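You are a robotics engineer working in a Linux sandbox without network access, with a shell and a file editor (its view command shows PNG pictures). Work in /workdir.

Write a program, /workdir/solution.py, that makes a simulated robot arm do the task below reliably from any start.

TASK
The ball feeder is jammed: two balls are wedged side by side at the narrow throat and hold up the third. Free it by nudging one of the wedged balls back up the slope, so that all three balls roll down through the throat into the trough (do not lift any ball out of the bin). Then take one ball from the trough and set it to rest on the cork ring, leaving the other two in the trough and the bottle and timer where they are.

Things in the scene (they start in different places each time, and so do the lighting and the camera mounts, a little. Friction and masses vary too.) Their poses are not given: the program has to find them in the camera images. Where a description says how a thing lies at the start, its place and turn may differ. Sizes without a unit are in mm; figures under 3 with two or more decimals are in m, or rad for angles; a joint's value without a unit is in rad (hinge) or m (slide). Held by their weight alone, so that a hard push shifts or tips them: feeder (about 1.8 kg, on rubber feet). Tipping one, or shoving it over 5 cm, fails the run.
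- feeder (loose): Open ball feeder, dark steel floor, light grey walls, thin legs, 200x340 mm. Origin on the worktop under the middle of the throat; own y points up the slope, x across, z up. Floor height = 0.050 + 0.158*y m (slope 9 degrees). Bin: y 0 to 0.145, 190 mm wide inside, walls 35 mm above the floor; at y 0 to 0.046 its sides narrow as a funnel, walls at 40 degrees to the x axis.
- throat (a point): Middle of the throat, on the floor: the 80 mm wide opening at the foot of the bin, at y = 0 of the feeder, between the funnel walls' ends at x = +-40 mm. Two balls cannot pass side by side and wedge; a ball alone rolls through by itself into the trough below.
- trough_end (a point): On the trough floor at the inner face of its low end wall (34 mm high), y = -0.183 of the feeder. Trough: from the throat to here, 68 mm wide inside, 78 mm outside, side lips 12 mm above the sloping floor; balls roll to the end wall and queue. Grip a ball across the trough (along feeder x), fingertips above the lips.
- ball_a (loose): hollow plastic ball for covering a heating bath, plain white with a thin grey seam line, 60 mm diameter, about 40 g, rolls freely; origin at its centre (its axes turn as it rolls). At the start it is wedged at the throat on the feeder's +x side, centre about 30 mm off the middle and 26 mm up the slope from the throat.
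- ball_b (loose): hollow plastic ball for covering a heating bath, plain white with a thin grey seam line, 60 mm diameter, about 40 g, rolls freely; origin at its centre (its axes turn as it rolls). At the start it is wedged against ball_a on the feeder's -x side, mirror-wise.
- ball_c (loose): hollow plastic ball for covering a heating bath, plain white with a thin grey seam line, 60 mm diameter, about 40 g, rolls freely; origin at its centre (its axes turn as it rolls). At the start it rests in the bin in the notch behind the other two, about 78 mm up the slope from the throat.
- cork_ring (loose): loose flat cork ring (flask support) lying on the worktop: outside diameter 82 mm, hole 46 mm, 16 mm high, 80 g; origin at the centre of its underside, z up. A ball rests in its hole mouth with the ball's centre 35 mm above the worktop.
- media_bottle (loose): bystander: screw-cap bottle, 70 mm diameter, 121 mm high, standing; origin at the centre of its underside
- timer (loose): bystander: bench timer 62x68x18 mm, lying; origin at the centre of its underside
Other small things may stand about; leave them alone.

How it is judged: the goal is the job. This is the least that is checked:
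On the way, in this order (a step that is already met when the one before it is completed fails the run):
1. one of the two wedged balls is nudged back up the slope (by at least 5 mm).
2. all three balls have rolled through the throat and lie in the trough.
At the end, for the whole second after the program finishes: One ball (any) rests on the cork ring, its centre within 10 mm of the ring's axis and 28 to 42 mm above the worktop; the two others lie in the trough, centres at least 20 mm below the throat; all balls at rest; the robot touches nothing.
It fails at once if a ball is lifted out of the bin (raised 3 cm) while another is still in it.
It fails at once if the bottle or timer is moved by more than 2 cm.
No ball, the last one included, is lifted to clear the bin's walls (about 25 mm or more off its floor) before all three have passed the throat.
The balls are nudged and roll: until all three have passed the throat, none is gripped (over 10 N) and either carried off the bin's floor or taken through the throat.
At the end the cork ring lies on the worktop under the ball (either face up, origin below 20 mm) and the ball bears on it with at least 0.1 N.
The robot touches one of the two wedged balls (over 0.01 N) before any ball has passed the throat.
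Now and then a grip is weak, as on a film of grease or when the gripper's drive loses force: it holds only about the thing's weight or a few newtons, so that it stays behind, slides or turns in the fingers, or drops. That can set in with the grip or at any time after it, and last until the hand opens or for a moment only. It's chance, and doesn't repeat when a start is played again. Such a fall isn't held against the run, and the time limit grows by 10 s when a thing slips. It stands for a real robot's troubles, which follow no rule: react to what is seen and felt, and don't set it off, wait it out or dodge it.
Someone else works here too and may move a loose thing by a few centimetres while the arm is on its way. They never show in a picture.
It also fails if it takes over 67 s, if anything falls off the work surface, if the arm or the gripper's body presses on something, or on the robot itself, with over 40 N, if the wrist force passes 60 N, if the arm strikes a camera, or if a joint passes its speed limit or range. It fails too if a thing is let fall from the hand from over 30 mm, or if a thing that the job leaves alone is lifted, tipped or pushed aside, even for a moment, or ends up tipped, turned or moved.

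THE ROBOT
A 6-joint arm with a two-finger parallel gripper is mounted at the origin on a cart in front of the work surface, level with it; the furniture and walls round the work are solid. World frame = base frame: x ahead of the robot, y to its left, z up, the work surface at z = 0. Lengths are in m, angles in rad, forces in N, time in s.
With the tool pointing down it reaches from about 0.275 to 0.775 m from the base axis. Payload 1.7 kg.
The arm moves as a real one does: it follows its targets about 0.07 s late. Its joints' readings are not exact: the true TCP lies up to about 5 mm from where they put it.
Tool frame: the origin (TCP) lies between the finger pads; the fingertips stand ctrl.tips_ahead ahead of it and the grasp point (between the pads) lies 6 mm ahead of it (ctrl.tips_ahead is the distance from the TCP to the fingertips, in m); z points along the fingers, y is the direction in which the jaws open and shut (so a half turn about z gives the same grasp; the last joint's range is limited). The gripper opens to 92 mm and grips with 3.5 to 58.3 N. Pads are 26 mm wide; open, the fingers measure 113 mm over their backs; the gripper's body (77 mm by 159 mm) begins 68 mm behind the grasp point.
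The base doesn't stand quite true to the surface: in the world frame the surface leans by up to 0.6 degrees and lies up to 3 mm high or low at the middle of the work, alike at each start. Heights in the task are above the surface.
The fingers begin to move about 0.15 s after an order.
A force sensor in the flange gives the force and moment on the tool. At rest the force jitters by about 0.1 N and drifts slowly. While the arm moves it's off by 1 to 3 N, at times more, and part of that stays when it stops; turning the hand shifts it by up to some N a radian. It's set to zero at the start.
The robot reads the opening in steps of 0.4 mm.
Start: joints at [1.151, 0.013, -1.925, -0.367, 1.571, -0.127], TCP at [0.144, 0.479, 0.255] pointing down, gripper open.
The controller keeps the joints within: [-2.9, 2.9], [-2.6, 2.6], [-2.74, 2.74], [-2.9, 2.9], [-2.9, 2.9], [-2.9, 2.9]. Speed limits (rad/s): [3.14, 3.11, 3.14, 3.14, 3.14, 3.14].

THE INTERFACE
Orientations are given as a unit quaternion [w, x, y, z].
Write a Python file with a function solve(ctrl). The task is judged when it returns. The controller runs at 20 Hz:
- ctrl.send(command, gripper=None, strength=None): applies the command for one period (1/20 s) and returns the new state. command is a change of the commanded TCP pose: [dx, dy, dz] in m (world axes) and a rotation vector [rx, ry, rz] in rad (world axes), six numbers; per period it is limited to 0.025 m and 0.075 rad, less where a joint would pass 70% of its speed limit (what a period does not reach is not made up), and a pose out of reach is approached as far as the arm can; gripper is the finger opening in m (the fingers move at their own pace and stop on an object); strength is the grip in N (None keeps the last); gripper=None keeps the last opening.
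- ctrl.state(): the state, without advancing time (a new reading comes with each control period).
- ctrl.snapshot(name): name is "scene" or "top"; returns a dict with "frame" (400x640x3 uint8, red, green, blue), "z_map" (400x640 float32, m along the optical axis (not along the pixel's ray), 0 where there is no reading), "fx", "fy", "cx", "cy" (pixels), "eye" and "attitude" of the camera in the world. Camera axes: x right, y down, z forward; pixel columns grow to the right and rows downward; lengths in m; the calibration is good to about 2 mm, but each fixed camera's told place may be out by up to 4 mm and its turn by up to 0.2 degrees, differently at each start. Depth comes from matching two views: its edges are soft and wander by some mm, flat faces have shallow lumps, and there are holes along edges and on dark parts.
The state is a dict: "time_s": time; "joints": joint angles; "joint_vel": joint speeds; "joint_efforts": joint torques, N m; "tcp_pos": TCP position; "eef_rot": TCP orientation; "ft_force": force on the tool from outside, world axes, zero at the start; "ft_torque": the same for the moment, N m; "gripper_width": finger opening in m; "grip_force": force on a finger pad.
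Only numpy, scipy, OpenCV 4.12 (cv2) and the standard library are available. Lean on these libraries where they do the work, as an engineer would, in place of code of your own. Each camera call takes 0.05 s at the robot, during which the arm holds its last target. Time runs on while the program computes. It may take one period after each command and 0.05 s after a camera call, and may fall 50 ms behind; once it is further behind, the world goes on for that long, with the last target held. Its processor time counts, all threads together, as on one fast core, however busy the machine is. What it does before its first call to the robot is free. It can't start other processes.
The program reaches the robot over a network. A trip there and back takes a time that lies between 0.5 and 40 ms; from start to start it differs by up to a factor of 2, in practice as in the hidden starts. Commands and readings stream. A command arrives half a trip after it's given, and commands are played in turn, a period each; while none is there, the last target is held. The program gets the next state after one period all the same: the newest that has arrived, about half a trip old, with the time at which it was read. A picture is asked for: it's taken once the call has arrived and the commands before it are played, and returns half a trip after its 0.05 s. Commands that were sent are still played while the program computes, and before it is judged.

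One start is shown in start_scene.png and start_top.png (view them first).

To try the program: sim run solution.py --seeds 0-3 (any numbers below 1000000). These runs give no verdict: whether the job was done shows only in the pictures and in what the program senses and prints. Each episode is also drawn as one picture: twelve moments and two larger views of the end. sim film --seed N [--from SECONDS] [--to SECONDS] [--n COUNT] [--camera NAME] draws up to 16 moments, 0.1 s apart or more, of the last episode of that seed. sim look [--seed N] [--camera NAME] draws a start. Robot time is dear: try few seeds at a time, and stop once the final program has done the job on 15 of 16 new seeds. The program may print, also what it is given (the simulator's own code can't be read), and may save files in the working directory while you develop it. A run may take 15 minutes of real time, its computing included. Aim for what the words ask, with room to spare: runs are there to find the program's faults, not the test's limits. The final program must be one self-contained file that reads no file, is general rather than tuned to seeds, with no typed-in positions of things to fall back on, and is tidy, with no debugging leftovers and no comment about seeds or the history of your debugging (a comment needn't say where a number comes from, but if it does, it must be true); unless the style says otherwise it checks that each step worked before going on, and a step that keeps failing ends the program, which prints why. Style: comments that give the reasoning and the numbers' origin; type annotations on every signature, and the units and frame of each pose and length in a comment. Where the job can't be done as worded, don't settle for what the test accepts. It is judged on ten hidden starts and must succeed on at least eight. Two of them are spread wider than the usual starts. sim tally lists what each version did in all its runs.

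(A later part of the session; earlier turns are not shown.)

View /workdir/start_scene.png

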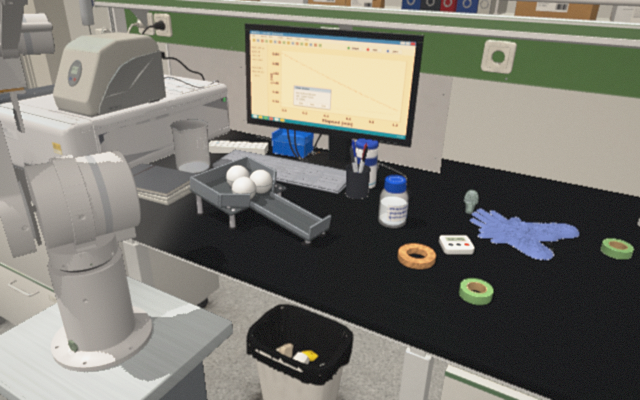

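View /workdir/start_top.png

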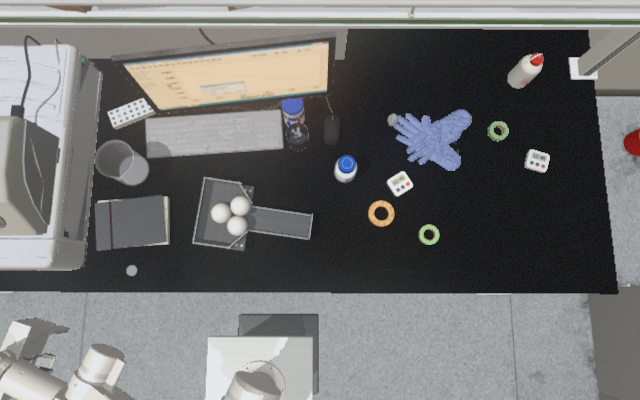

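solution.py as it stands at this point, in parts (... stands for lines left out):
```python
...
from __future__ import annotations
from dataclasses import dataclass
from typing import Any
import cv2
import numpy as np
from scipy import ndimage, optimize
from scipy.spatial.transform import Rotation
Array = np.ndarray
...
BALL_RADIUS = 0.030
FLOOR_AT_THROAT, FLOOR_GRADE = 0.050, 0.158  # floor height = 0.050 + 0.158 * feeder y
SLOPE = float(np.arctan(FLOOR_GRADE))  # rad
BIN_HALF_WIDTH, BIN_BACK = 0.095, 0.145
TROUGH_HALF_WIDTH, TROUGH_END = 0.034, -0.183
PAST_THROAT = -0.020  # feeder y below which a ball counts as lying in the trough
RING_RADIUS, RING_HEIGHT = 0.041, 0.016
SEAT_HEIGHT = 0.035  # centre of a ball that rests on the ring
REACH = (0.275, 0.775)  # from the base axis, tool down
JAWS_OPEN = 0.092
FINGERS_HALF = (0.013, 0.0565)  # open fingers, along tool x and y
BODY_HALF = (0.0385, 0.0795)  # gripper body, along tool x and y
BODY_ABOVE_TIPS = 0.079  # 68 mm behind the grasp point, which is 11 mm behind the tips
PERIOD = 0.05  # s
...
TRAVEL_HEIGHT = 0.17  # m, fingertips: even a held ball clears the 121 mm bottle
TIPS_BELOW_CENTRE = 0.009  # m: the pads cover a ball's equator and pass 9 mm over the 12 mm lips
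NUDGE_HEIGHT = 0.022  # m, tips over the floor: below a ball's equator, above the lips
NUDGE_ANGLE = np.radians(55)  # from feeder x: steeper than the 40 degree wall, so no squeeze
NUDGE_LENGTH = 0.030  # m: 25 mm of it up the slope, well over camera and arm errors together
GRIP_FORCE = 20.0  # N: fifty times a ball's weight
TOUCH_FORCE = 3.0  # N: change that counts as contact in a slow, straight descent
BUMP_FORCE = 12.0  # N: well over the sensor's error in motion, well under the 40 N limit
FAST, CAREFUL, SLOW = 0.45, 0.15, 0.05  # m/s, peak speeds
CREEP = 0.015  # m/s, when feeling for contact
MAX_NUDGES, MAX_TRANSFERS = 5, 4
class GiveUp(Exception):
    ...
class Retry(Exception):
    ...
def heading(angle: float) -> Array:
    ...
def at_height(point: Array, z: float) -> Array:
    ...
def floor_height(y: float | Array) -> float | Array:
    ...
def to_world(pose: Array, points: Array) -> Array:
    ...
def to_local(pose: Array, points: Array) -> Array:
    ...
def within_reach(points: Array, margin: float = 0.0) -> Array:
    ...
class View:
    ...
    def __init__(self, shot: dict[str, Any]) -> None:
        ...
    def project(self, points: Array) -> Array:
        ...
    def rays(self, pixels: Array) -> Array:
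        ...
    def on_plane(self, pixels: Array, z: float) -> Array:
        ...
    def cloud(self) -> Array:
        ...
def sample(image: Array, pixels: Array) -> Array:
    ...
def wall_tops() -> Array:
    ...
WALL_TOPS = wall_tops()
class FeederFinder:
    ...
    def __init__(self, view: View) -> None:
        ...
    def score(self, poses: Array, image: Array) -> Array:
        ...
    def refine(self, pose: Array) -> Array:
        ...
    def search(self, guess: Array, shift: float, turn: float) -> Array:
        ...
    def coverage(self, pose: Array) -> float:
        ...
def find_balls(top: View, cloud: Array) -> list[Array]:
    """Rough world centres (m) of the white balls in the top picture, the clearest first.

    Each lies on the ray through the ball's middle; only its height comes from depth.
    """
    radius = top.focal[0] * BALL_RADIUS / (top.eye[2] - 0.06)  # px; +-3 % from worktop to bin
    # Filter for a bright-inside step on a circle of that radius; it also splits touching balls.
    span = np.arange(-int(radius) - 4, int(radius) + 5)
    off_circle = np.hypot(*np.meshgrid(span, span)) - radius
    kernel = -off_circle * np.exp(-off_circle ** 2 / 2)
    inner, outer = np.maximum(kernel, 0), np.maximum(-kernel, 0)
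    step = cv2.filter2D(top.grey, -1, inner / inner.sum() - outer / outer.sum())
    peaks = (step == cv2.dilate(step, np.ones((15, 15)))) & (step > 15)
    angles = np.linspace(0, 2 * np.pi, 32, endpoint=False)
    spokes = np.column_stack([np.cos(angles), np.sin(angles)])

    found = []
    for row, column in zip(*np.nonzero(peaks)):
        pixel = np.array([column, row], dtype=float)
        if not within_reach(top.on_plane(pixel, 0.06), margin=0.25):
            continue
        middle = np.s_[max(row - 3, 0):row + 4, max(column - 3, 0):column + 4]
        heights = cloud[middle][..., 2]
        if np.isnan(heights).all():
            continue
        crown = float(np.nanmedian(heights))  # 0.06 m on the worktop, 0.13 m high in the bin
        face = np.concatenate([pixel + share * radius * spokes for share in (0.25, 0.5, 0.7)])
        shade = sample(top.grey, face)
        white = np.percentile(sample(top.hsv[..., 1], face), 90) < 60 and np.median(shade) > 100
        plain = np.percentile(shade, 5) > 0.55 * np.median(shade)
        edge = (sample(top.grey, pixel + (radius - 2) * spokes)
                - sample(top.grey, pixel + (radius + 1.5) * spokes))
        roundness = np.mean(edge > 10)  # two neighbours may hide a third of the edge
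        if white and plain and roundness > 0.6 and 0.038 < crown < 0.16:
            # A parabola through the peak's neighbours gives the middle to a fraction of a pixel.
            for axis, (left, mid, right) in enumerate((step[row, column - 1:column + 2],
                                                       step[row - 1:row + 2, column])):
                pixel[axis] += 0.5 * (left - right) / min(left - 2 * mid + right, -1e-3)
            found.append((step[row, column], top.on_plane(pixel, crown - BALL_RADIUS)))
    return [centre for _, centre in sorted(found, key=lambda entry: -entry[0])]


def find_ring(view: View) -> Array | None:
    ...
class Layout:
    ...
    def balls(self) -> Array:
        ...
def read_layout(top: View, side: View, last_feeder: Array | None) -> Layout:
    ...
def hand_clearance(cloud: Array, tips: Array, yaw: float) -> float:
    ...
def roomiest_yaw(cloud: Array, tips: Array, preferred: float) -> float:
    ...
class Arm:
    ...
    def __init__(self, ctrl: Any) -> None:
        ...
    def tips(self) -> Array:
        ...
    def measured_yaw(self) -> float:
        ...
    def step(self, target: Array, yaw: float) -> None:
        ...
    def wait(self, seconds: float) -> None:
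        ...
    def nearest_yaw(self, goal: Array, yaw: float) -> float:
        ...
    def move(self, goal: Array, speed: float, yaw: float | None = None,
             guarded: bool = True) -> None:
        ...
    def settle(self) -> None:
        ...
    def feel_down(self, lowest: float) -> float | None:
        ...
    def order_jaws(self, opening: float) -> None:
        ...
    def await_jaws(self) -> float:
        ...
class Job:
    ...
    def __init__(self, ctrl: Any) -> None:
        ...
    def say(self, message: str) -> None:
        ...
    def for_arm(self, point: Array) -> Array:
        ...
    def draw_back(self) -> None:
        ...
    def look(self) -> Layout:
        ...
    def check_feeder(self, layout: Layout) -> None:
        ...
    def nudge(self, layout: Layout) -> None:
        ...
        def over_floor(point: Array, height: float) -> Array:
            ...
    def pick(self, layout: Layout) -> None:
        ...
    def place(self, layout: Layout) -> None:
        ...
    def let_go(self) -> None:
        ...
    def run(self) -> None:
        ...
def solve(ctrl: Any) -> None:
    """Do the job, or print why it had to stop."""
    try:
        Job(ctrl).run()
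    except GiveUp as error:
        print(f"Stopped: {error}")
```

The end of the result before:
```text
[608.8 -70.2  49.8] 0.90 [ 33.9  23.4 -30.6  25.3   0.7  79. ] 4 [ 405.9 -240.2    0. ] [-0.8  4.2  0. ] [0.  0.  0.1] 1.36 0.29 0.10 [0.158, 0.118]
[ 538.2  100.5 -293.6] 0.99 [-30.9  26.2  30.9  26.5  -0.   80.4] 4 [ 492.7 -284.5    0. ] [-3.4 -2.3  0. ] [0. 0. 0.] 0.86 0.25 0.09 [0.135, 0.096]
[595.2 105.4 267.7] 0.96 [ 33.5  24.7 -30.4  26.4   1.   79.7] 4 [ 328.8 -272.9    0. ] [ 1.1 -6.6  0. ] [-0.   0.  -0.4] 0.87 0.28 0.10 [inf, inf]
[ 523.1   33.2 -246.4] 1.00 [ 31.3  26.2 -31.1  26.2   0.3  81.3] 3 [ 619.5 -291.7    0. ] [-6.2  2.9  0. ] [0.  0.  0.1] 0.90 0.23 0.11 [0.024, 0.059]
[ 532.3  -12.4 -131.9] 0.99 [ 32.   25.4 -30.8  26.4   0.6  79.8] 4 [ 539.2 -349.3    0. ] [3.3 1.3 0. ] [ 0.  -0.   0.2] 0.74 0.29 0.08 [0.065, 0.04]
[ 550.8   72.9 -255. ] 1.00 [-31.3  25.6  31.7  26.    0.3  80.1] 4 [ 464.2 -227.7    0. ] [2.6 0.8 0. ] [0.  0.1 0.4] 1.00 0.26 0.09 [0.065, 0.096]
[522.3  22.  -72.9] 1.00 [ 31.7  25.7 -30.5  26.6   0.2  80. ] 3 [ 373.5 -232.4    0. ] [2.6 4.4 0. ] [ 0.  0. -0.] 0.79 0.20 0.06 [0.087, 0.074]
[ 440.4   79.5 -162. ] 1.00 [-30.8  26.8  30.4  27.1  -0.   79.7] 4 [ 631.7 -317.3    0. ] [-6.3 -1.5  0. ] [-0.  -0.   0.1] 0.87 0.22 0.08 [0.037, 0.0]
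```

```bash
cd /workdir; cat > dev/o2.py <<'E'
import sys,pickle,glob,time,numpy as np,cv2,cProfile,pstats
sys.path.insert(0,'/workdir');import solution as S
np.set_printoptions(precision=3,suppress=True,linewidth=200)
for f in sorted(glob.glob('data/cap_*.pkl')):
    d=pickle.load(open(f,'rb'));top=S.View(d['top'][0]);c=top.cloud()
    print([(b,top.project(b).round()) for b in S.find_balls(top,c)[3:]])
    L=S.read_layout(top,top,None)
    print([round(S.hand_clearance(L.cloud,S.at_height(L.ring,.026),y)*1000) if np.isfinite(S.hand_clearance(L.cloud,S.at_height(L.ring,.026),y)) else 999 for y in np.radians(np.arange(0,180,15))])
cv2.setNumThreads(1)
cProfile.run('S.read_layout(top,top,None)','/tmp/p');pstats.Stats('/tmp/p').sort_stats('tottime').print_stats(8)
E
python3 dev/o2.py
```

```text
[(array([0.659, 0.38 , 0.054]), array([148., 162.]))]
[158, 160, 147, 134, 124, 118, 118, 118, 120, 126, 136, 147]
[(array([0.662, 0.382, 0.059]), array([149., 163.]))]
[135, 127, 108, 93, 88, 93, 96, 89, 90, 100, 118, 134]
[(array([0.657, 0.387, 0.056]), array([139., 158.]))]
[999, 999, 999, 999, 999, 999, 999, 999, 999, 999, 999, 999]
[]
[24, 29, 32, 26, 25, 41, 59, 70, 73, 67, 52, 33]
[(array([0.657, 0.378, 0.066]), array([146., 166.]))]
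[65, 80, 88, 84, 70, 51, 40, 40, 47, 43, 38, 46]
[(array([0.658, 0.382, 0.057]), array([139., 172.]))]
[65, 68, 76, 88, 88, 95, 96, 83, 72, 67, 65, 66]
[]
[87, 101, 109, 109, 100, 85, 74, 67, 66, 66, 67, 75]
[(array([0.658, 0.382, 0.06 ]), array([133., 159.]))]
[37, 36, 29, 18, 1, 0, 0, 0, 0, 2, 19, 31]
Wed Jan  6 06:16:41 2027    /tmp/p

         73988 function calls (73834 primitive calls) in 0.738 seconds

   Ordered by: internal time
   List reduced from 202 to 8 due to restriction <8>

   ncalls  tottime  percall  cumtime  percall filename:lineno(function)
      115    0.205    0.002    0.205    0.002 /workdir/solution.py:117(project)
      726    0.200    0.000    0.200    0.000 {built-in method scipy.ndimage._nd_image.geometric_transform}
      122    0.040    0.000    0.061    0.000 /workdir/solution.py:80(to_world)
     3103    0.019    0.000    0.019    0.000 {method 'reduce' of 'numpy.ufunc' objects}
        1    0.017    0.017    0.205    0.205 /workdir/solution.py:203(find_balls)
      288    0.014    0.000    0.014    0.000 /workdir/solution.py:122(rays)
     1458    0.014    0.000    0.014    0.000 {built-in method numpy.asarray}
```

```bash
cd /workdir; python3 - <<'E'
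s=open('solution.py').read()
s=s.replace("""        if white and plain and roundness > 0.6 and 0.038 < crown < 0.16:
""","""        around = np.nan_to_num(sample(cloud[..., 2], pixel + (radius + 4) * spokes))
        domed = crown - np.percentile(around, 30) > 0.025  # unlike the bottom of a beaker
        if white and plain and domed and roundness > 0.6 and 0.038 < crown < 0.16:
""")
s=s.replace("""        around = np.nan_to_num(sample(cloud[..., 2], pixel + (radius + 4) * spokes))
        domed = crown - np.percentile(around, 30) > 0.025 ""","""        around = sample(cloud[..., 2], pixel + (radius + 4) * spokes)
        domed = np.mean(around < crown - 0.025) > 0.3 """)
s=s.replace('''    try:
        Job(ctrl).run()''','''    cv2.setNumThreads(1)  # all threads' time counts against the robot's clock
    try:
        Job(ctrl).run()''')
open('solution.py','w').write(s)
E
python3 dev/o2.py | grep -c array
cat > dev/mk.py <<'E'
# builds dev/h.py = solution.py + logging wrapper (+ optional patch file)
import sys
s=open('/workdir/solution.py').read()
s+='''
import pickle,time as _t
class _W:
    def __init__(s,c): s.c=c;s.tips_ahead=c.tips_ahead;s.log=[];s.shots=[];s.t=0
    def state(s): return s.c.state()
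    def send(s,*a,**k):
        st=s.c.send(*a,**k);s.log.append(st);s.t=st['time_s'];return st
    def snapshot(s,n):
        d=s.c.snapshot(n);s.shots.append((s.t,n,d));return d
_solve=solve
def solve(ctrl):
    w=_W(ctrl)
    try: _solve(w)
    finally:
        f='/workdir/data/run_%d.pkl'%int(_t.time()*1000%1e9+np.random.default_rng().integers(1000));print(f)
        pickle.dump((w.log,w.shots),open(f,'wb'))
_rl=read_layout
def read_layout(a,b,c):
    L=_rl(a,b,c)
    if VERB: print('   feeder',(L.feeder*1000).round(1),[(b[:2]*1000).round().tolist() for b in L.in_bin+L.in_trough+L.outside],None if L.ring is None else (L.ring[:2]*1000).round(1))
    return L
VERB=True
_n=Job.nudge
def _nn(s,l):
    _n(s,l);print('   z_offset %.1f'%(s.z_offset*1000))
Job.nudge=_nn
'''
for p in sys.argv[1:]: s+=open(p).read()
open('/workdir/dev/h.py','w').write(s)
E
python3 dev/mk.py; sim run dev/h.py --seeds 0-1 --film; ls pics
```

```text
6
seed 0: ran (36.5 s, 0.31 s of it while the program computed)
  peaks (forces smoothed over 0.04 s; joint_speed as a share of its limit): {'wrist_N': 18.93, 'joint_speed': 0.48}
  printed:
       feeder [ 538.2  100.5 -293.6] [[-31.0, 26.0], [31.0, 27.0], [-0.0, 80.0]] [ 492.7 -284.5]
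       feeder [ 538.2  100.5 -293.5] [[-31.0, 26.0], [31.0, 27.0], [0.0, 80.0]] [ 492.7 -284.4]
    [  0.6 s] balls: 3 in the bin, 0 in the trough, 0 outside
       z_offset 0.6
       feeder [ 538.1  100.3 -293.8] [[-25.0, 21.0], [36.0, 32.0], [9.0, -165.0]] [ 492.7 -284.5]
       feeder [ 538.2  100.3 -293.8] [[-25.0, 21.0], [36.0, 32.0], [9.0, -165.0]] [ 492.7 -284.6]
    [ 10.1 s] balls: 2 in the bin, 1 in the trough, 0 outside
       z_offset 0.6
       feeder [ 538.5  100.2 -290.1] [[9.0, -165.0], [10.0, -98.0], [-12.0, -42.0]] [ 492.7 -284.5]
       feeder [ 538.4  100.2 -289.8] [[9.0, -165.0], [10.0, -98.0], [-12.0, -42.0]] [ 492.7 -284.5]
    [ 18.6 s] balls: 0 in the bin, 3 in the trough, 0 outside
    [ 29.4 s] touch -0.00015857048680269908
       feeder [ 538.4  100.3 -290.4] [[9.0, -165.0], [10.0, -98.0], [498.0, -288.0]] [ 493.  -284.8]
       feeder [ 538.5  100.3 -290.4] [[10.0, -98.0], [500.0, -285.0], [669.0, 393.0]] [ 492.9 -284.8]
       feeder [ 538.4  100.2 -289.8] [[10.0, -98.0], [500.0, -285.0]] [ 493.  -284.8]
       feeder [ 538.5  100.3 -290.3] [[10.0, -98.0], [500.0, -285.0]] [ 492.8 -284.8]
       feeder [ 538.4  100.3 -290.2] [[10.0, -98.0], [500.0, -285.0]] [ 492.8 -284.8]
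       feeder [ 538.4  100.3 -290.6] [[9.0, -165.0], [10.0, -98.0], [500.0, -285.0]] [ 492.9 -284.8]
       feeder [ 538.4  100.3 -290.3] [[9.0, -165.0], [10.0, -98.0], [500.0, -285.0]] [ 492.7 -284.7]
    [ 35.1 s] balls: 0 in the bin, 2 in the trough, 1 outside
    [ 35.1 s] done: the ball rests 7.2 mm from the ring's axis
    /workdir/data/run_216333272.pkl
seed 1: stopped at 53.98 s: the force at the wrist passed 60 N (53.98 s, 0.28 s of it while the program computed)
  peaks (forces smoothed over 0.04 s; joint_speed as a share of its limit): {'wrist_N': 61.81, 'joint_speed': 0.58}
  printed:
       feeder [595.2 105.4 267.7] [[34.0, 25.0], [-30.0, 26.0], [1.0, 80.0]] [ 328.8 -272.9]
       feeder [595.3 105.3 267.6] [[34.0, 25.0], [-30.0, 26.0], [1.0, 80.0]] [ 328.5 -272.9]
    [  0.5 s] balls: 3 in the bin, 0 in the trough, 0 outside
       z_offset 1.2
       feeder [595.3 105.3 266.4] [[-11.0, -161.0], [-9.0, -98.0], [12.0, -41.0]] [ 328.6 -272.7]
       feeder [595.3 105.3 266.9] [[-12.0, -161.0], [-10.0, -98.0], [12.0, -41.0]] [ 328.6 -272.9]
    [ 10.1 s] balls: 0 in the bin, 3 in the trough, 0 outside
    [ 22.3 s] touch 0.0016519778886388975
       feeder [595.2 105.2 266.3] [[-11.0, -161.0], [-9.0, -97.0], [324.0, -282.0]] [ 328.1 -272.4]
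       feeder [595.2 105.2 266.1] [[-11.0, -161.0], [-9.0, -97.0], [324.0, -282.0]] [ 327.9 -272.3]
    [ 26.4 s] balls: 0 in the bin, 2 in the trough, 1 outside
    [ 34.7 s] the ring was moved by 5 mm
    [ 36.4 s] touch 0.005638187342531721
       feeder [595.2 105.3 266.2] [[-11.0, -161.0], [-9.0, -97.0], [321.0, -284.0]] [ 319.2 -274.6]
       feeder [595.2 105.2 266.3] [[-11.0, -161.0], [-9.0, -97.0], [321.0, -284.0]] [ 319.2 -274.7]
    [ 40.4 s] balls: 0 in the bin, 2 in the trough, 1 outside
    [ 47.2 s] the ball slipped from the fingers; looking again
       feeder [595.2 105.2 266.2] [[-11.0, -161.0], [-9.0, -97.0]] [ 317.5 -275.3]
       feeder [595.2 105.2 266.1] [[-11.0, -161.0], [-9.0, -97.0]] [ 317.4 -275.2]
       feeder [595.2 105.2 266.1] [[-11.0, -161.0], [-9.0, -97.0]] [ 317.4 -275.6]
       feeder [595.2 105.2 266.3] [[-11.0, -161.0], [-9.0, -97.0], [663.0, 397.0]] [ 317.1 -275.1]
       feeder [595.2 105.2 266.1] [[-11.0, -161.0], [-9.0, -97.0], [663.0, 397.0]] [ 317.  -275.3]
    [ 51.6 s] balls: 0 in the bin, 2 in the trough, 1 outside
    /workdir/data/run_216398448.pkl
seed 0 drawn, picture: /workdir/pics/film_10_0.png
seed 1 drawn, picture: /workdir/pics/film_10_1.png
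2 run
film_10_0.png
film_10_1.png
```

View /workdir/pics/film_10_1.png

```bash
cd /workdir; cat > dev/shots.py <<'E'
import sys,pickle,numpy as np,cv2
sys.path.insert(0,'/workdir');import solution as S
# usage: file:t:cam:x,y,z ...
out=[]
for a in sys.argv[1:]:
    f,t,n,p=a.split(':');log,sh=pickle.load(open(f'data/run_{f}.pkl','rb'))
    tt,_,d=min([s for s in sh if s[1]==n],key=lambda s:abs(s[0]-float(t)))
    u=S.View(d).project(np.array(eval(p)));im=cv2.getRectSubPix(d['frame'][...,::-1].copy(),(120,100),tuple(np.round(u)+.5))
    im=cv2.resize(im,None,fx=4,fy=4,interpolation=cv2.INTER_CUBIC);cv2.putText(im,'%.1f'%tt,(5,20),0,.7,(0,255,255),2);out.append(im)
while len(out)%3: out.append(out[0]*0)
cv2.imwrite('dev/s.png',np.vstack([np.hstack(out[i:i+3]) for i in range(0,len(out),3)]))
E
A=216333272;B=216398448
python3 dev/shots.py $A:18:top:.52,.03,.05 $A:35:top:.49,-.28,0 $A:35:scene:.49,-.28,0 $A:4:scene:.54,.1,.1 $A:21.5:scene:.54,.1,.1 $A:27.5:scene:.49,-.28,0.05 $B:26:top:.33,-.27,0 $B:26:scene:.33,-.27,0 $B:34.5:scene:.33,-.27,0.05 $B:40:top:.33,-.27,0 $B:40:scene:.33,-.27,0 $B:47:scene:.33,-.27,0.05
cat > dev/lg.py <<'E'
import sys,pickle,numpy as np
np.set_printoptions(precision=1,suppress=True,linewidth=200)
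log,sh=pickle.load(open(f'data/run_{sys.argv[1]}.pkl','rb'));k=int(sys.argv[4]) if len(sys.argv)>4 else 1
for s in log[::k]:
    if float(sys.argv[2])<=s['time_s']<=float(sys.argv[3]): print('%.2f'%s['time_s'],s['tcp_pos']*1000-[0,0,17],s['ft_force'],'%.1f %.1f'%(s['gripper_width']*1000,s['grip_force']))
E
python3 dev/lg.py $A 3.5 8 2; echo; python3 dev/lg.py $A 21.5 31 3; echo;  python3 dev/lg.py $B 43 48 2;  python3 dev/lg.py $B 53.5 55
```

View /workdir/dev/s.png

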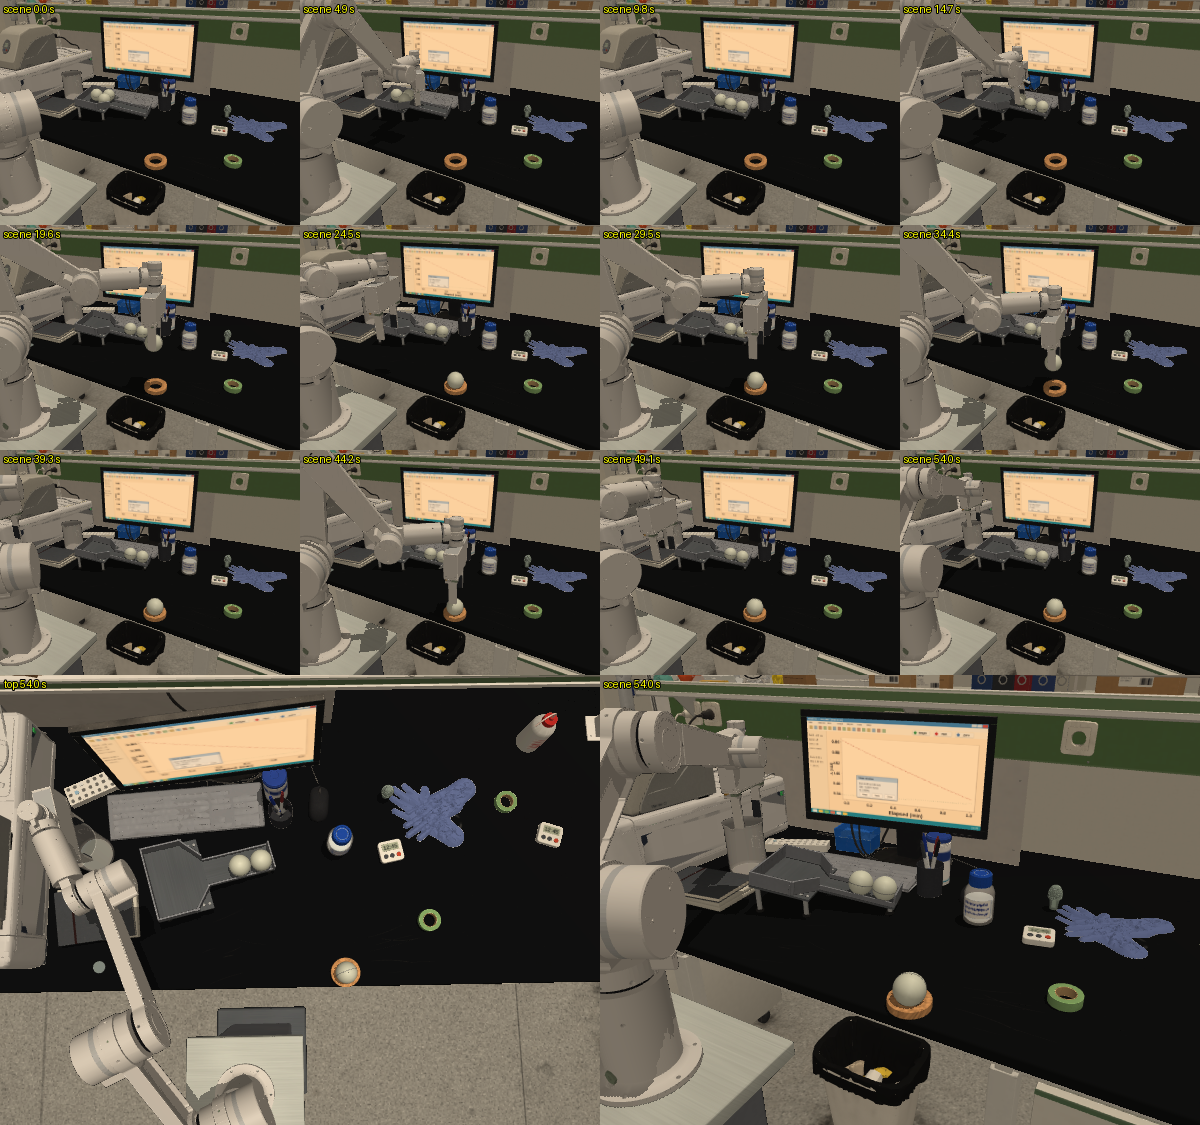

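```text
3.56 [531.4  72.9 121. ] [ 4.  -2.7  0.6] 0.4 0.0
3.66 [532.6  73.  114.1] [ 3.4 -2.6  0.1] 0.4 0.0
3.76 [531.7  72.9  99.2] [ 4.4 -2.3  0.9] 0.4 0.0
3.86 [531.1  72.9  83.6] [ 4.2 -2.2  0. ] 0.4 0.0
3.96 [530.7  72.9  69.8] [ 3.7 -1.5 -0.4] 0.4 0.0
4.06 [530.1  72.9  60.1] [ 4.1 -2.1  0.4] 0.4 0.0
4.16 [529.8  72.9  57.2] [ 3.9 -2.9 -0.2] 0.4 0.0
4.26 [529.9  72.9  57.3] [ 4.4 -2.3  0. ] 0.4 0.0
4.36 [530.7  72.9  58. ] [ 3.8 -2.  -0.5] 0.4 0.0
4.46 [531.1  72.9  57.4] [ 4.2 -1.9 -0.2] 0.4 0.0
4.56 [530.6  72.9  54.9] [ 4.4 -1.4 -0.3] 0.4 0.0
4.66 [530.2  72.9  52.6] [ 3.9 -2.5  0.1] 0.4 0.0
4.76 [530.1  72.9  50.9] [ 3.7 -2.3 -0. ] 0.4 0.0
4.86 [530.1  72.9  49.3] [ 3.9 -2.4 -0.2] 0.4 0.0
4.96 [530.3  72.9  48.1] [-2.8 -1.5  9.6] 0.4 4.9
5.06 [530.4  73.   48.1] [-3.8 -1.5  9.7] 0.4 5.2
5.16 [528.5  72.9  50.2] [ 2.5 -2.9 -2.5] 0.4 0.0
5.26 [527.5  72.9  59.8] [ 4.  -3.1 -0.1] 0.4 0.0
5.36 [529.8  72.9  68.7] [ 3.7 -1.8  1.2] 0.4 0.0
5.46 [531.3  74.1  70.2] [ 3.2 -2.9  0.1] 0.4 0.0
5.56 [533.6  77.6  70.7] [ 4.  -2.3  0.6] 0.4 0.0
5.66 [536.3  81.9  70.9] [ 4.2 -2.1 -0. ] 0.4 0.0
5.76 [538.9  86.   71.2] [ 4.1 -2.7  0. ] 0.4 0.0
5.86 [541.   89.1  71.6] [ 3.8 -2.2  0. ] 0.4 0.1
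5.96 [542.   90.7  71.9] [ 4.  -2.  -0.4] 0.4 0.0
6.06 [542.2  91.   71.7] [ 3.7 -2.5 -0. ] 0.4 0.1
6.16 [543.7  92.2  72. ] [ 3.2 -2.3  0.1] 0.4 0.1
6.26 [546.8  94.4  72.7] [ 2.8 -2.9  0.1] 0.4 0.1
6.36 [550.3  97.1  73.2] [ 3.5 -2.6 -0. ] 0.4 0.2
6.46 [554.  100.1  73.8] [ 3.4 -2.7 -0.3] 0.4 0.2
6.56 [557.7 103.   74.4] [ 2.4 -3.5 -0.3] 0.4 0.1
6.66 [561.  105.6  74.9] [ 4.4 -2.1  0.1] 0.4 0.1
6.76 [563.6 107.7  75.3] [ 3.3 -2.3  0.3] 0.4 0.1
6.86 [565.2 108.9  75.5] [ 3.3 -2.3  0.1] 0.4 0.1
6.96 [565.5 109.2  75.6] [ 3.3 -2.1 -0.2] 0.4 0.1
7.06 [565.5 109.2  75.6] [ 3.6 -2.  -0.3] 0.4 0.0
7.16 [565.5 109.2  75.6] [ 3.5 -1.9 -0.1] 0.4 0.0
7.26 [565.5 109.2  75.6] [ 3.2 -2.1 -0.2] 0.4 0.0
7.36 [565.5 109.2  75.6] [ 3.6 -2.1 -0.4] 0.4 0.0
7.46 [564.7 109.1  75.1] [ 5.  -1.7 -0.3] 0.4 0.6
7.56 [561.9 108.9  81.7] [ 4.4 -1.5 -2.5] 0.4 0.1
7.66 [562.2 108.9 104.4] [ 2.9 -2.5 -1.2] 0.4 0.0
7.76 [563.9 109.  133.2] [ 3.3 -1.2  1.1] 0.4 0.0
7.86 [565.2 109.1 157.8] [ 4.9 -1.9  2. ] 0.4 0.0
7.96 [566.2 109.2 171.2] [ 3.7 -1.9  1. ] 0.4 0.0

21.51 [515.   64.  119.8] [-0.5  0.6  0.1] 91.9 0.0
21.66 [516.6  64.  121.1] [-0.4  0.7 -0.1] 91.9 0.0
21.81 [516.7  64.  114.8] [0.3 0.6 0.2] 91.9 0.0
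21.96 [515.6  64.  102.5] [0.3 1.3 0.1] 91.9 0.0
22.11 [515.4  64.   90.8] [ 0.2 -0.4  0.3] 91.9 0.0
22.26 [515.3  64.   79.8] [-0.7  0.1  0.6] 91.9 0.0
22.41 [515.2  64.   71. ] [-0.1  0.3 -0.1] 91.9 0.0
22.56 [515.2  64.   66. ] [-0.  -0.2  0. ] 91.9 0.0
22.71 [515.3  64.   65.4] [0.3 0.2 0.1] 91.9 0.0
22.86 [515.3  64.   65.4] [ 0.2  0.1 -0.1] 87.7 0.0
23.01 [515.3  64.   65.4] [-0.2  0.6  0.4] 59.3 20.0
23.16 [515.3  64.   65.4] [-0.5  0.   0.6] 59.3 20.0
23.31 [514.1  64.   67.5] [-0.5  0.5 -1.3] 59.3 20.0
23.46 [513.4  64.   81.8] [-0.2 -0.2 -0.5] 59.3 20.0
23.61 [514.1  64.  102.9] [ 0.4  0.1 -1.7] 59.3 20.0
23.76 [514.3  64.  125.5] [-0.3  1.  -0.3] 59.3 20.0
23.91 [514.7  64.  147. ] [ 0.5 -0.6 -0.8] 59.3 20.0
24.06 [515.   64.  163.4] [-0.6  0.5 -1.7] 59.3 20.0
24.21 [515.5  64.  171. ] [-0.   0.  -0.3] 59.3 20.0
24.36 [515.7  61.1 171. ] [-0.7  0.6 -0.5] 59.3 20.0
24.51 [515.   50.1 170.5] [-0.7 -0.3 -0.1] 59.3 20.0
24.66 [513.1  32.7 170. ] [-0.6  1.8 -0.1] 59.3 20.0
24.81 [511.6  10.  170.2] [-1.7  1.1 -0.6] 59.3 20.0
24.96 [509.8 -16.8 170.2] [-0.4  1.4 -0.9] 59.3 20.0
25.11 [507.6 -46.8 170.3] [-0.1  0.5 -1.9] 59.3 20.0
25.26 [504.5 -78.6 171. ] [ 0.4 -1.4 -0.2] 59.3 20.0
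25.41 [ 502.9 -112.   172.4] [-0.7  2.1 -0.9] 59.3 20.0
25.56 [ 500.9 -145.2  172.5] [ 0.3  0.6 -1.6] 59.3 20.0
25.71 [ 498.8 -177.2  172.6] [-1.6  0.5 -0.4] 59.3 20.0
25.86 [ 496.9 -207.   172.6] [ 0.3  0.3 -0.4] 59.3 20.0
26.01 [ 495.3 -233.5  172.4] [-1.2 -0.3  0. ] 59.3 20.0
26.16 [ 494.4 -255.6  171.3] [ 0.8 -1.2 -2.3] 59.3 20.0
26.31 [ 493.5 -272.   170.6] [ 0.  -0.1 -1.3] 59.3 20.0
26.46 [ 492.9 -281.9  170.5] [-0.3 -0.1 -0.4] 59.3 20.0
26.61 [ 492.8 -284.4  170.1] [-0.1  0.3  0.1] 59.3 20.0
26.76 [ 494.1 -285.4  163.8] [-0.4 -1.1 -0.4] 59.3 20.0
26.91 [ 493.1 -284.6  143.3] [-0.5  1.5 -1. ] 59.3 20.0
27.06 [ 492.9 -284.5  120.9] [ 0.4 -0.2 -0.3] 59.3 20.0
27.21 [ 492.6 -284.3  100.3] [-1.2 -0.3 -0.5] 59.3 20.0
27.36 [ 492.3 -284.    87.3] [-0.5  0.3 -1.4] 59.3 20.0
27.51 [ 492.5 -284.1   85.8] [0.5 0.7 0.4] 59.3 20.0
27.72 [ 493.  -284.6   86.4] [-0.3  0.7 -0.6] 59.3 20.0
27.87 [ 494.7 -285.8   76.2] [-0.6 -1.2  0.5] 59.3 20.0
28.02 [ 493.  -284.6   51.2] [ 0.8  0.5 -1. ] 59.3 20.0
28.17 [ 492.  -283.8   40.3] [ 0.1  0.6 -0.9] 59.3 20.0
28.32 [ 492.4 -284.1   40.7] [-0.5  0.6 -0.7] 59.3 20.0
28.47 [ 493.3 -284.8   41.6] [-0.   0.1 -0.3] 59.3 20.0
28.62 [ 493.  -284.6   38.4] [ 0.1  0.3 -0.8] 59.3 20.0
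28.77 [ 492.7 -284.4   35.1] [-0.3  0.  -0.4] 59.3 20.0
28.92 [ 492.7 -284.3   32.6] [-0.3 -0.  -0.5] 59.3 20.0
29.07 [ 492.6 -284.3   30.3] [-0.  -0.3  0. ] 59.3 20.0
29.22 [ 492.6 -284.2   27.9] [ 0.1 -0.5 -0.8] 59.3 20.0
29.37 [ 492.7 -284.3   26. ] [-1.3  1.4  4.8] 59.3 20.0
29.52 [ 492.3 -284.    25.8] [-1.   1.4  1.7] 59.3 20.0
29.67 [ 492.2 -284.    26.2] [-0.2  0.1 -0.6] 84.7 0.0
29.82 [ 492.5 -284.1   27.2] [-0.3  1.  -0.1] 91.5 0.0
29.97 [ 492.7 -284.3   27.8] [ 0.1  0.7 -0.2] 91.9 0.0
30.12 [ 491.3 -283.3   37.3] [-0.7 -0.4 -0.1] 91.9 0.0
30.27 [ 491.3 -283.3   75.1] [ 0.8  1.7 -1.4] 91.9 0.0
30.42 [ 492.5 -284.2  123.6] [ 1.  -0.7 -0.2] 91.9 0.0
30.57 [ 493.5 -284.9  162.4] [-0.4 -1.5  1.2] 91.9 0.0
30.72 [ 493.9 -285.2  175.2] [-0.7  0.5  0. ] 91.9 0.0
30.87 [ 487.7 -276.7  169.2] [-0.6 -0.4 -0.2] 91.9 0.0

43.09 [ 315.6 -259.6  171.6] [-8.   5.9 -0. ] 91.9 0.0
43.19 [ 318.8 -272.7  170.5] [-8.1  6.4 -0.2] 91.9 0.0
43.29 [ 320.6 -280.4  170. ] [-7.9  6.4 -0.1] 91.9 0.0
43.39 [ 321.2 -282.9  170. ] [-7.9  5.7 -0.2] 91.9 0.0
43.49 [ 322.5 -284.7  169. ] [-7.7  6.2  1.6] 91.9 0.0
43.59 [ 322.4 -284.7  159.6] [-8.8  5.9  1.4] 91.9 0.0
43.69 [ 322.1 -284.4  146.3] [-8.4  4.7  0.6] 91.9 0.0
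43.79 [ 322.  -284.2  131.7] [-6.8  6.3  0.6] 91.9 0.0
43.89 [ 321.8 -284.1  116.8] [-7.4  4.5  0.8] 91.9 0.0
43.99 [ 321.6 -283.9  102.9] [-8.1  6.3  0.5] 91.9 0.0
44.09 [ 321.4 -283.7   91.5] [-8.1  5.4  0.4] 91.9 0.0
44.19 [ 321.2 -283.4   84.1] [-7.5  5.7  0.1] 91.9 0.0
44.29 [ 321.  -283.5   82.2] [-8.3  6.3 -0.3] 91.9 0.0
44.39 [ 321.  -283.7   82.3] [-7.7  5.9 -0.1] 91.9 0.0
44.55 [ 321.  -284.    82.5] [-7.6  6.3 -0.2] 91.9 0.0
44.65 [ 321.9 -285.    83.1] [-7.6  6.3  0.1] 91.9 0.0
44.75 [ 321.8 -285.    79.3] [-7.6  6.1 -0.2] 91.9 0.0
44.85 [ 321.3 -284.4   72.6] [-6.8  5.  -0.1] 91.9 0.0
44.95 [ 321.  -284.1   65.3] [-7.4  5.6 -0.3] 91.9 0.0
45.05 [ 320.9 -284.    58.1] [-7.   5.7 -0.2] 91.9 0.0
45.15 [ 320.9 -283.9   50.9] [-7.9  6.2  0.8] 91.9 0.0
45.25 [ 320.8 -283.9   43.8] [-7.9  6.1  0.5] 91.9 0.0
45.35 [ 320.7 -283.8   37.4] [-7.4  6.   0.5] 91.9 0.0
45.45 [ 320.7 -283.7   32.3] [-7.9  5.7  0.5] 91.9 0.0
45.55 [ 320.6 -283.6   28.6] [-7.7  5.6 -0. ] 91.9 0.0
45.65 [ 320.5 -283.5   27. ] [-7.9  6.1  0.1] 91.9 0.0
45.75 [ 320.6 -283.6   27. ] [-7.8  5.8  0.2] 91.9 0.0
45.85 [ 320.6 -283.6   27. ] [-8.  6.  0.] 91.9 0.0
45.95 [ 320.6 -283.6   27. ] [-7.9  5.5  0.2] 77.5 0.0
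46.05 [ 320.6 -283.6   27.1] [-8.   6.   0.9] 59.3 20.0
46.15 [ 320.6 -283.6   27. ] [-8.1  5.7  0.3] 59.3 20.0
46.25 [ 320.7 -283.6   27.2] [-8.5  5.7 -0.3] 59.7 3.2
46.35 [ 320.6 -283.5   29.6] [-7.3  5.9 -0.8] 59.7 2.6
46.45 [ 320.6 -283.6   36.4] [-9.7  6.   0.6] 58.2 2.6
46.55 [ 320.7 -283.7   46.2] [-9.5  5.9  3.3] 49.9 2.7
46.65 [ 321.6 -284.9   56.8] [-9.7  5.4  5.3] 27.2 3.1
46.75 [ 322.4 -285.8   58.6] [-7.7  5.4  0.5] 23.8 0.2
46.85 [ 321.8 -285.1   57. ] [-7.6  6.2 -0.1] 46.5 0.0
46.95 [ 321.4 -284.6   55.7] [-7.9  6.7 -0.1] 72.6 0.0
47.05 [ 321.2 -284.4   55. ] [-7.7  5.9  0.2] 89.2 0.0
47.15 [ 321.1 -284.3   54.8] [-7.6  5.8 -0. ] 91.5 0.0
47.25 [ 321.1 -284.2   54.6] [-7.7  6.4  0.1] 91.9 0.0
47.35 [ 320.2 -283.2   53.8] [-8.   5.1  0.8] 91.9 0.0
47.45 [ 317.5 -279.9   60.1] [-7.6  5.7 -0.4] 91.9 0.0
47.55 [ 317.7 -280.2   84.2] [-5.4  6.2 -0.3] 91.9 0.0
47.65 [ 319.2 -281.9  116.3] [-7.9  5.3  1.7] 91.9 0.0
47.75 [ 320.3 -283.2  145.9] [-7.9  6.6  2.1] 91.9 0.0
47.85 [ 321.1 -284.3  166.4] [-7.3  5.9  2.3] 91.9 0.0
47.95 [ 321.3 -284.6  172.2] [-7.2  6.2  0. ] 91.9 0.0
53.54 [661.3 399.4 171.3] [-6.9  6.8 -0.1] 91.9 0.0
53.59 [663.5 399.1 170.7] [-7.6  5.7 -0.1] 91.9 0.0
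53.64 [663.8 398.9 170.1] [-7.9  5.7 -0. ] 91.9 0.0
53.69 [663.2 398.6 168.4] [-7.2  6.3  0.2] 91.9 0.0
53.74 [662.8 398.5 166.1] [-8.7  6.6  0. ] 91.9 0.0
53.79 [662.8 398.5 163.6] [-8.5  5.8  0.4] 91.9 0.0
53.84 [663.  398.5 159.9] [-7.8  5.4  0.2] 91.9 0.0
53.89 [663.  398.6 154.4] [-7.3  5.3  0.6] 91.9 0.0
53.94 [663.  398.6 147.6] [-16.    1.1  30.4] 91.9 22.6
```

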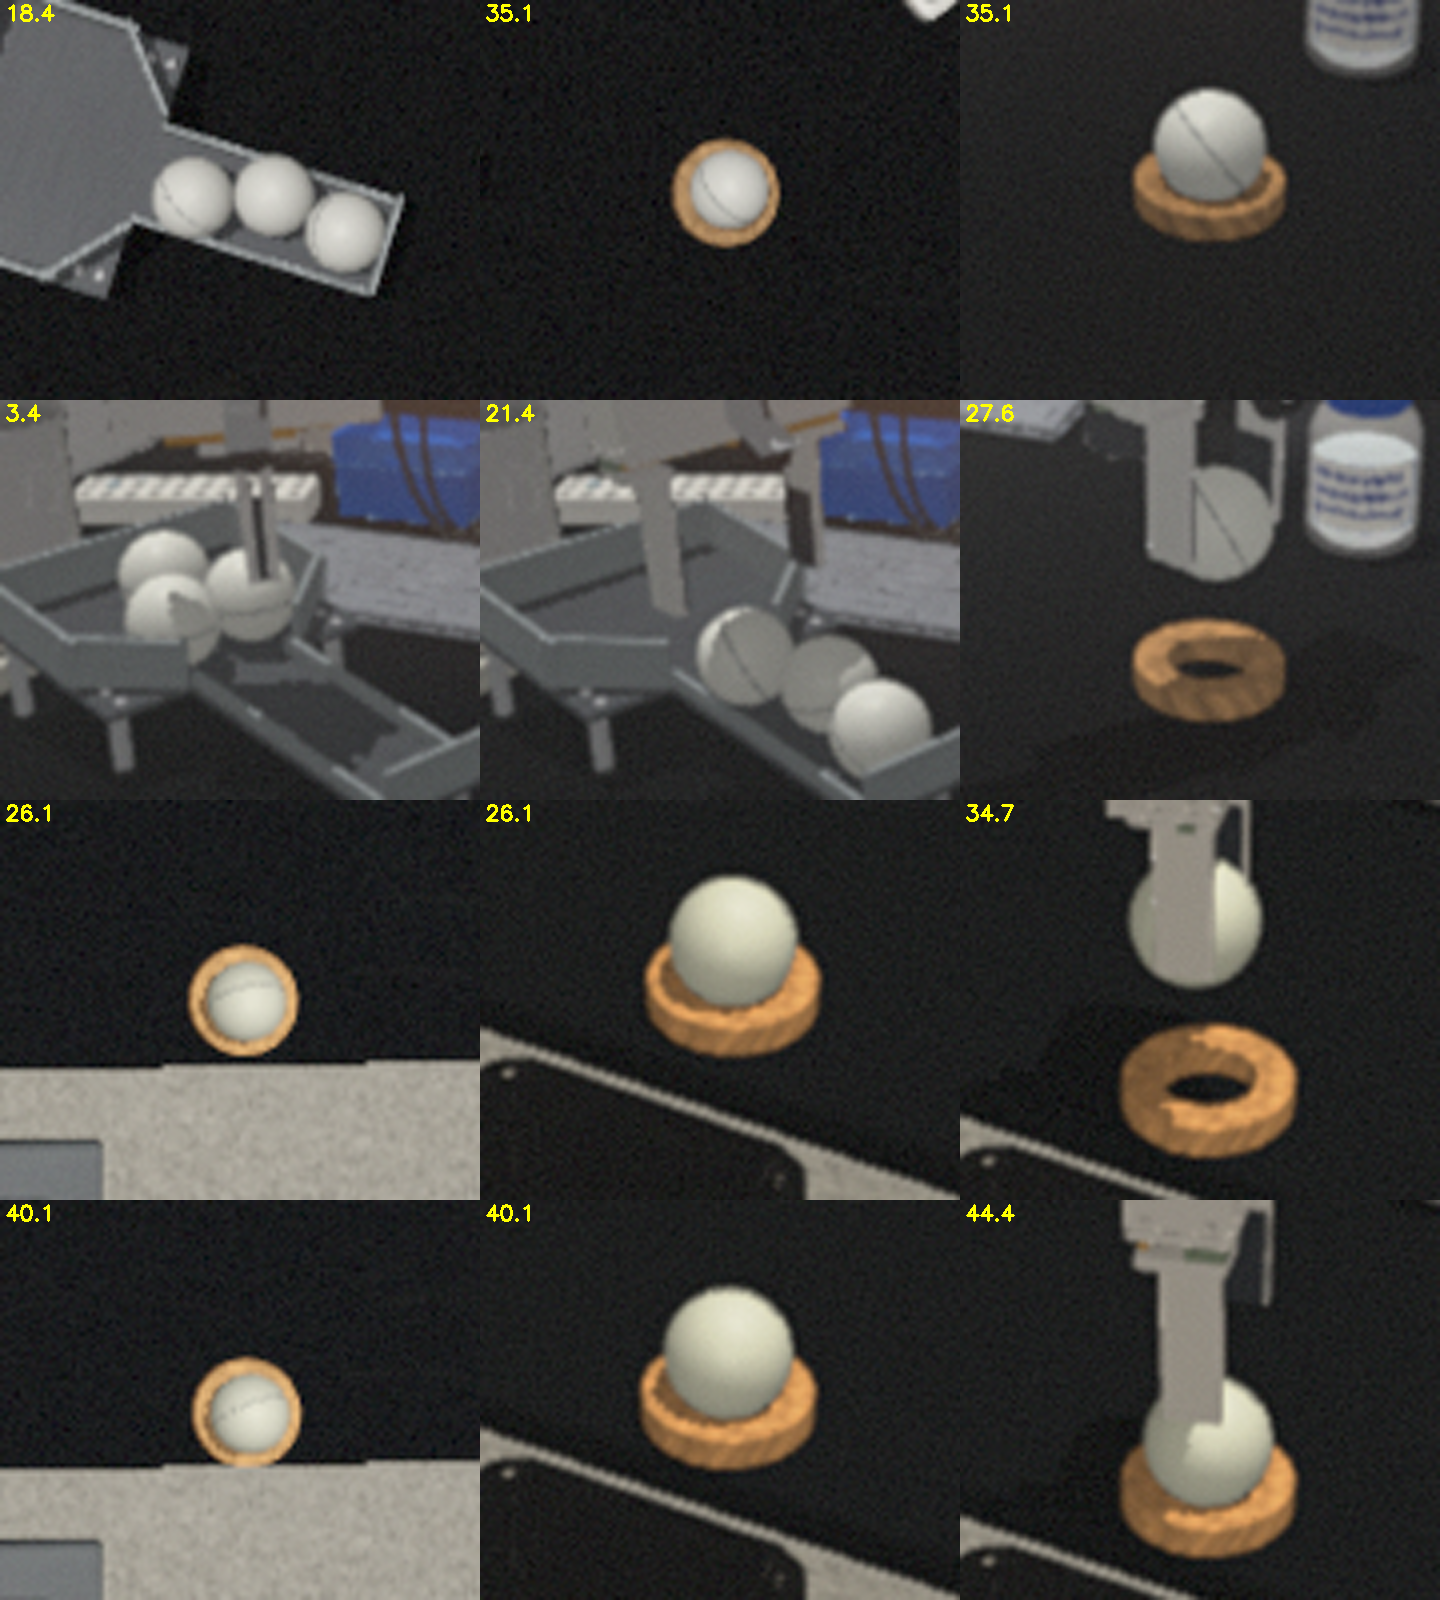

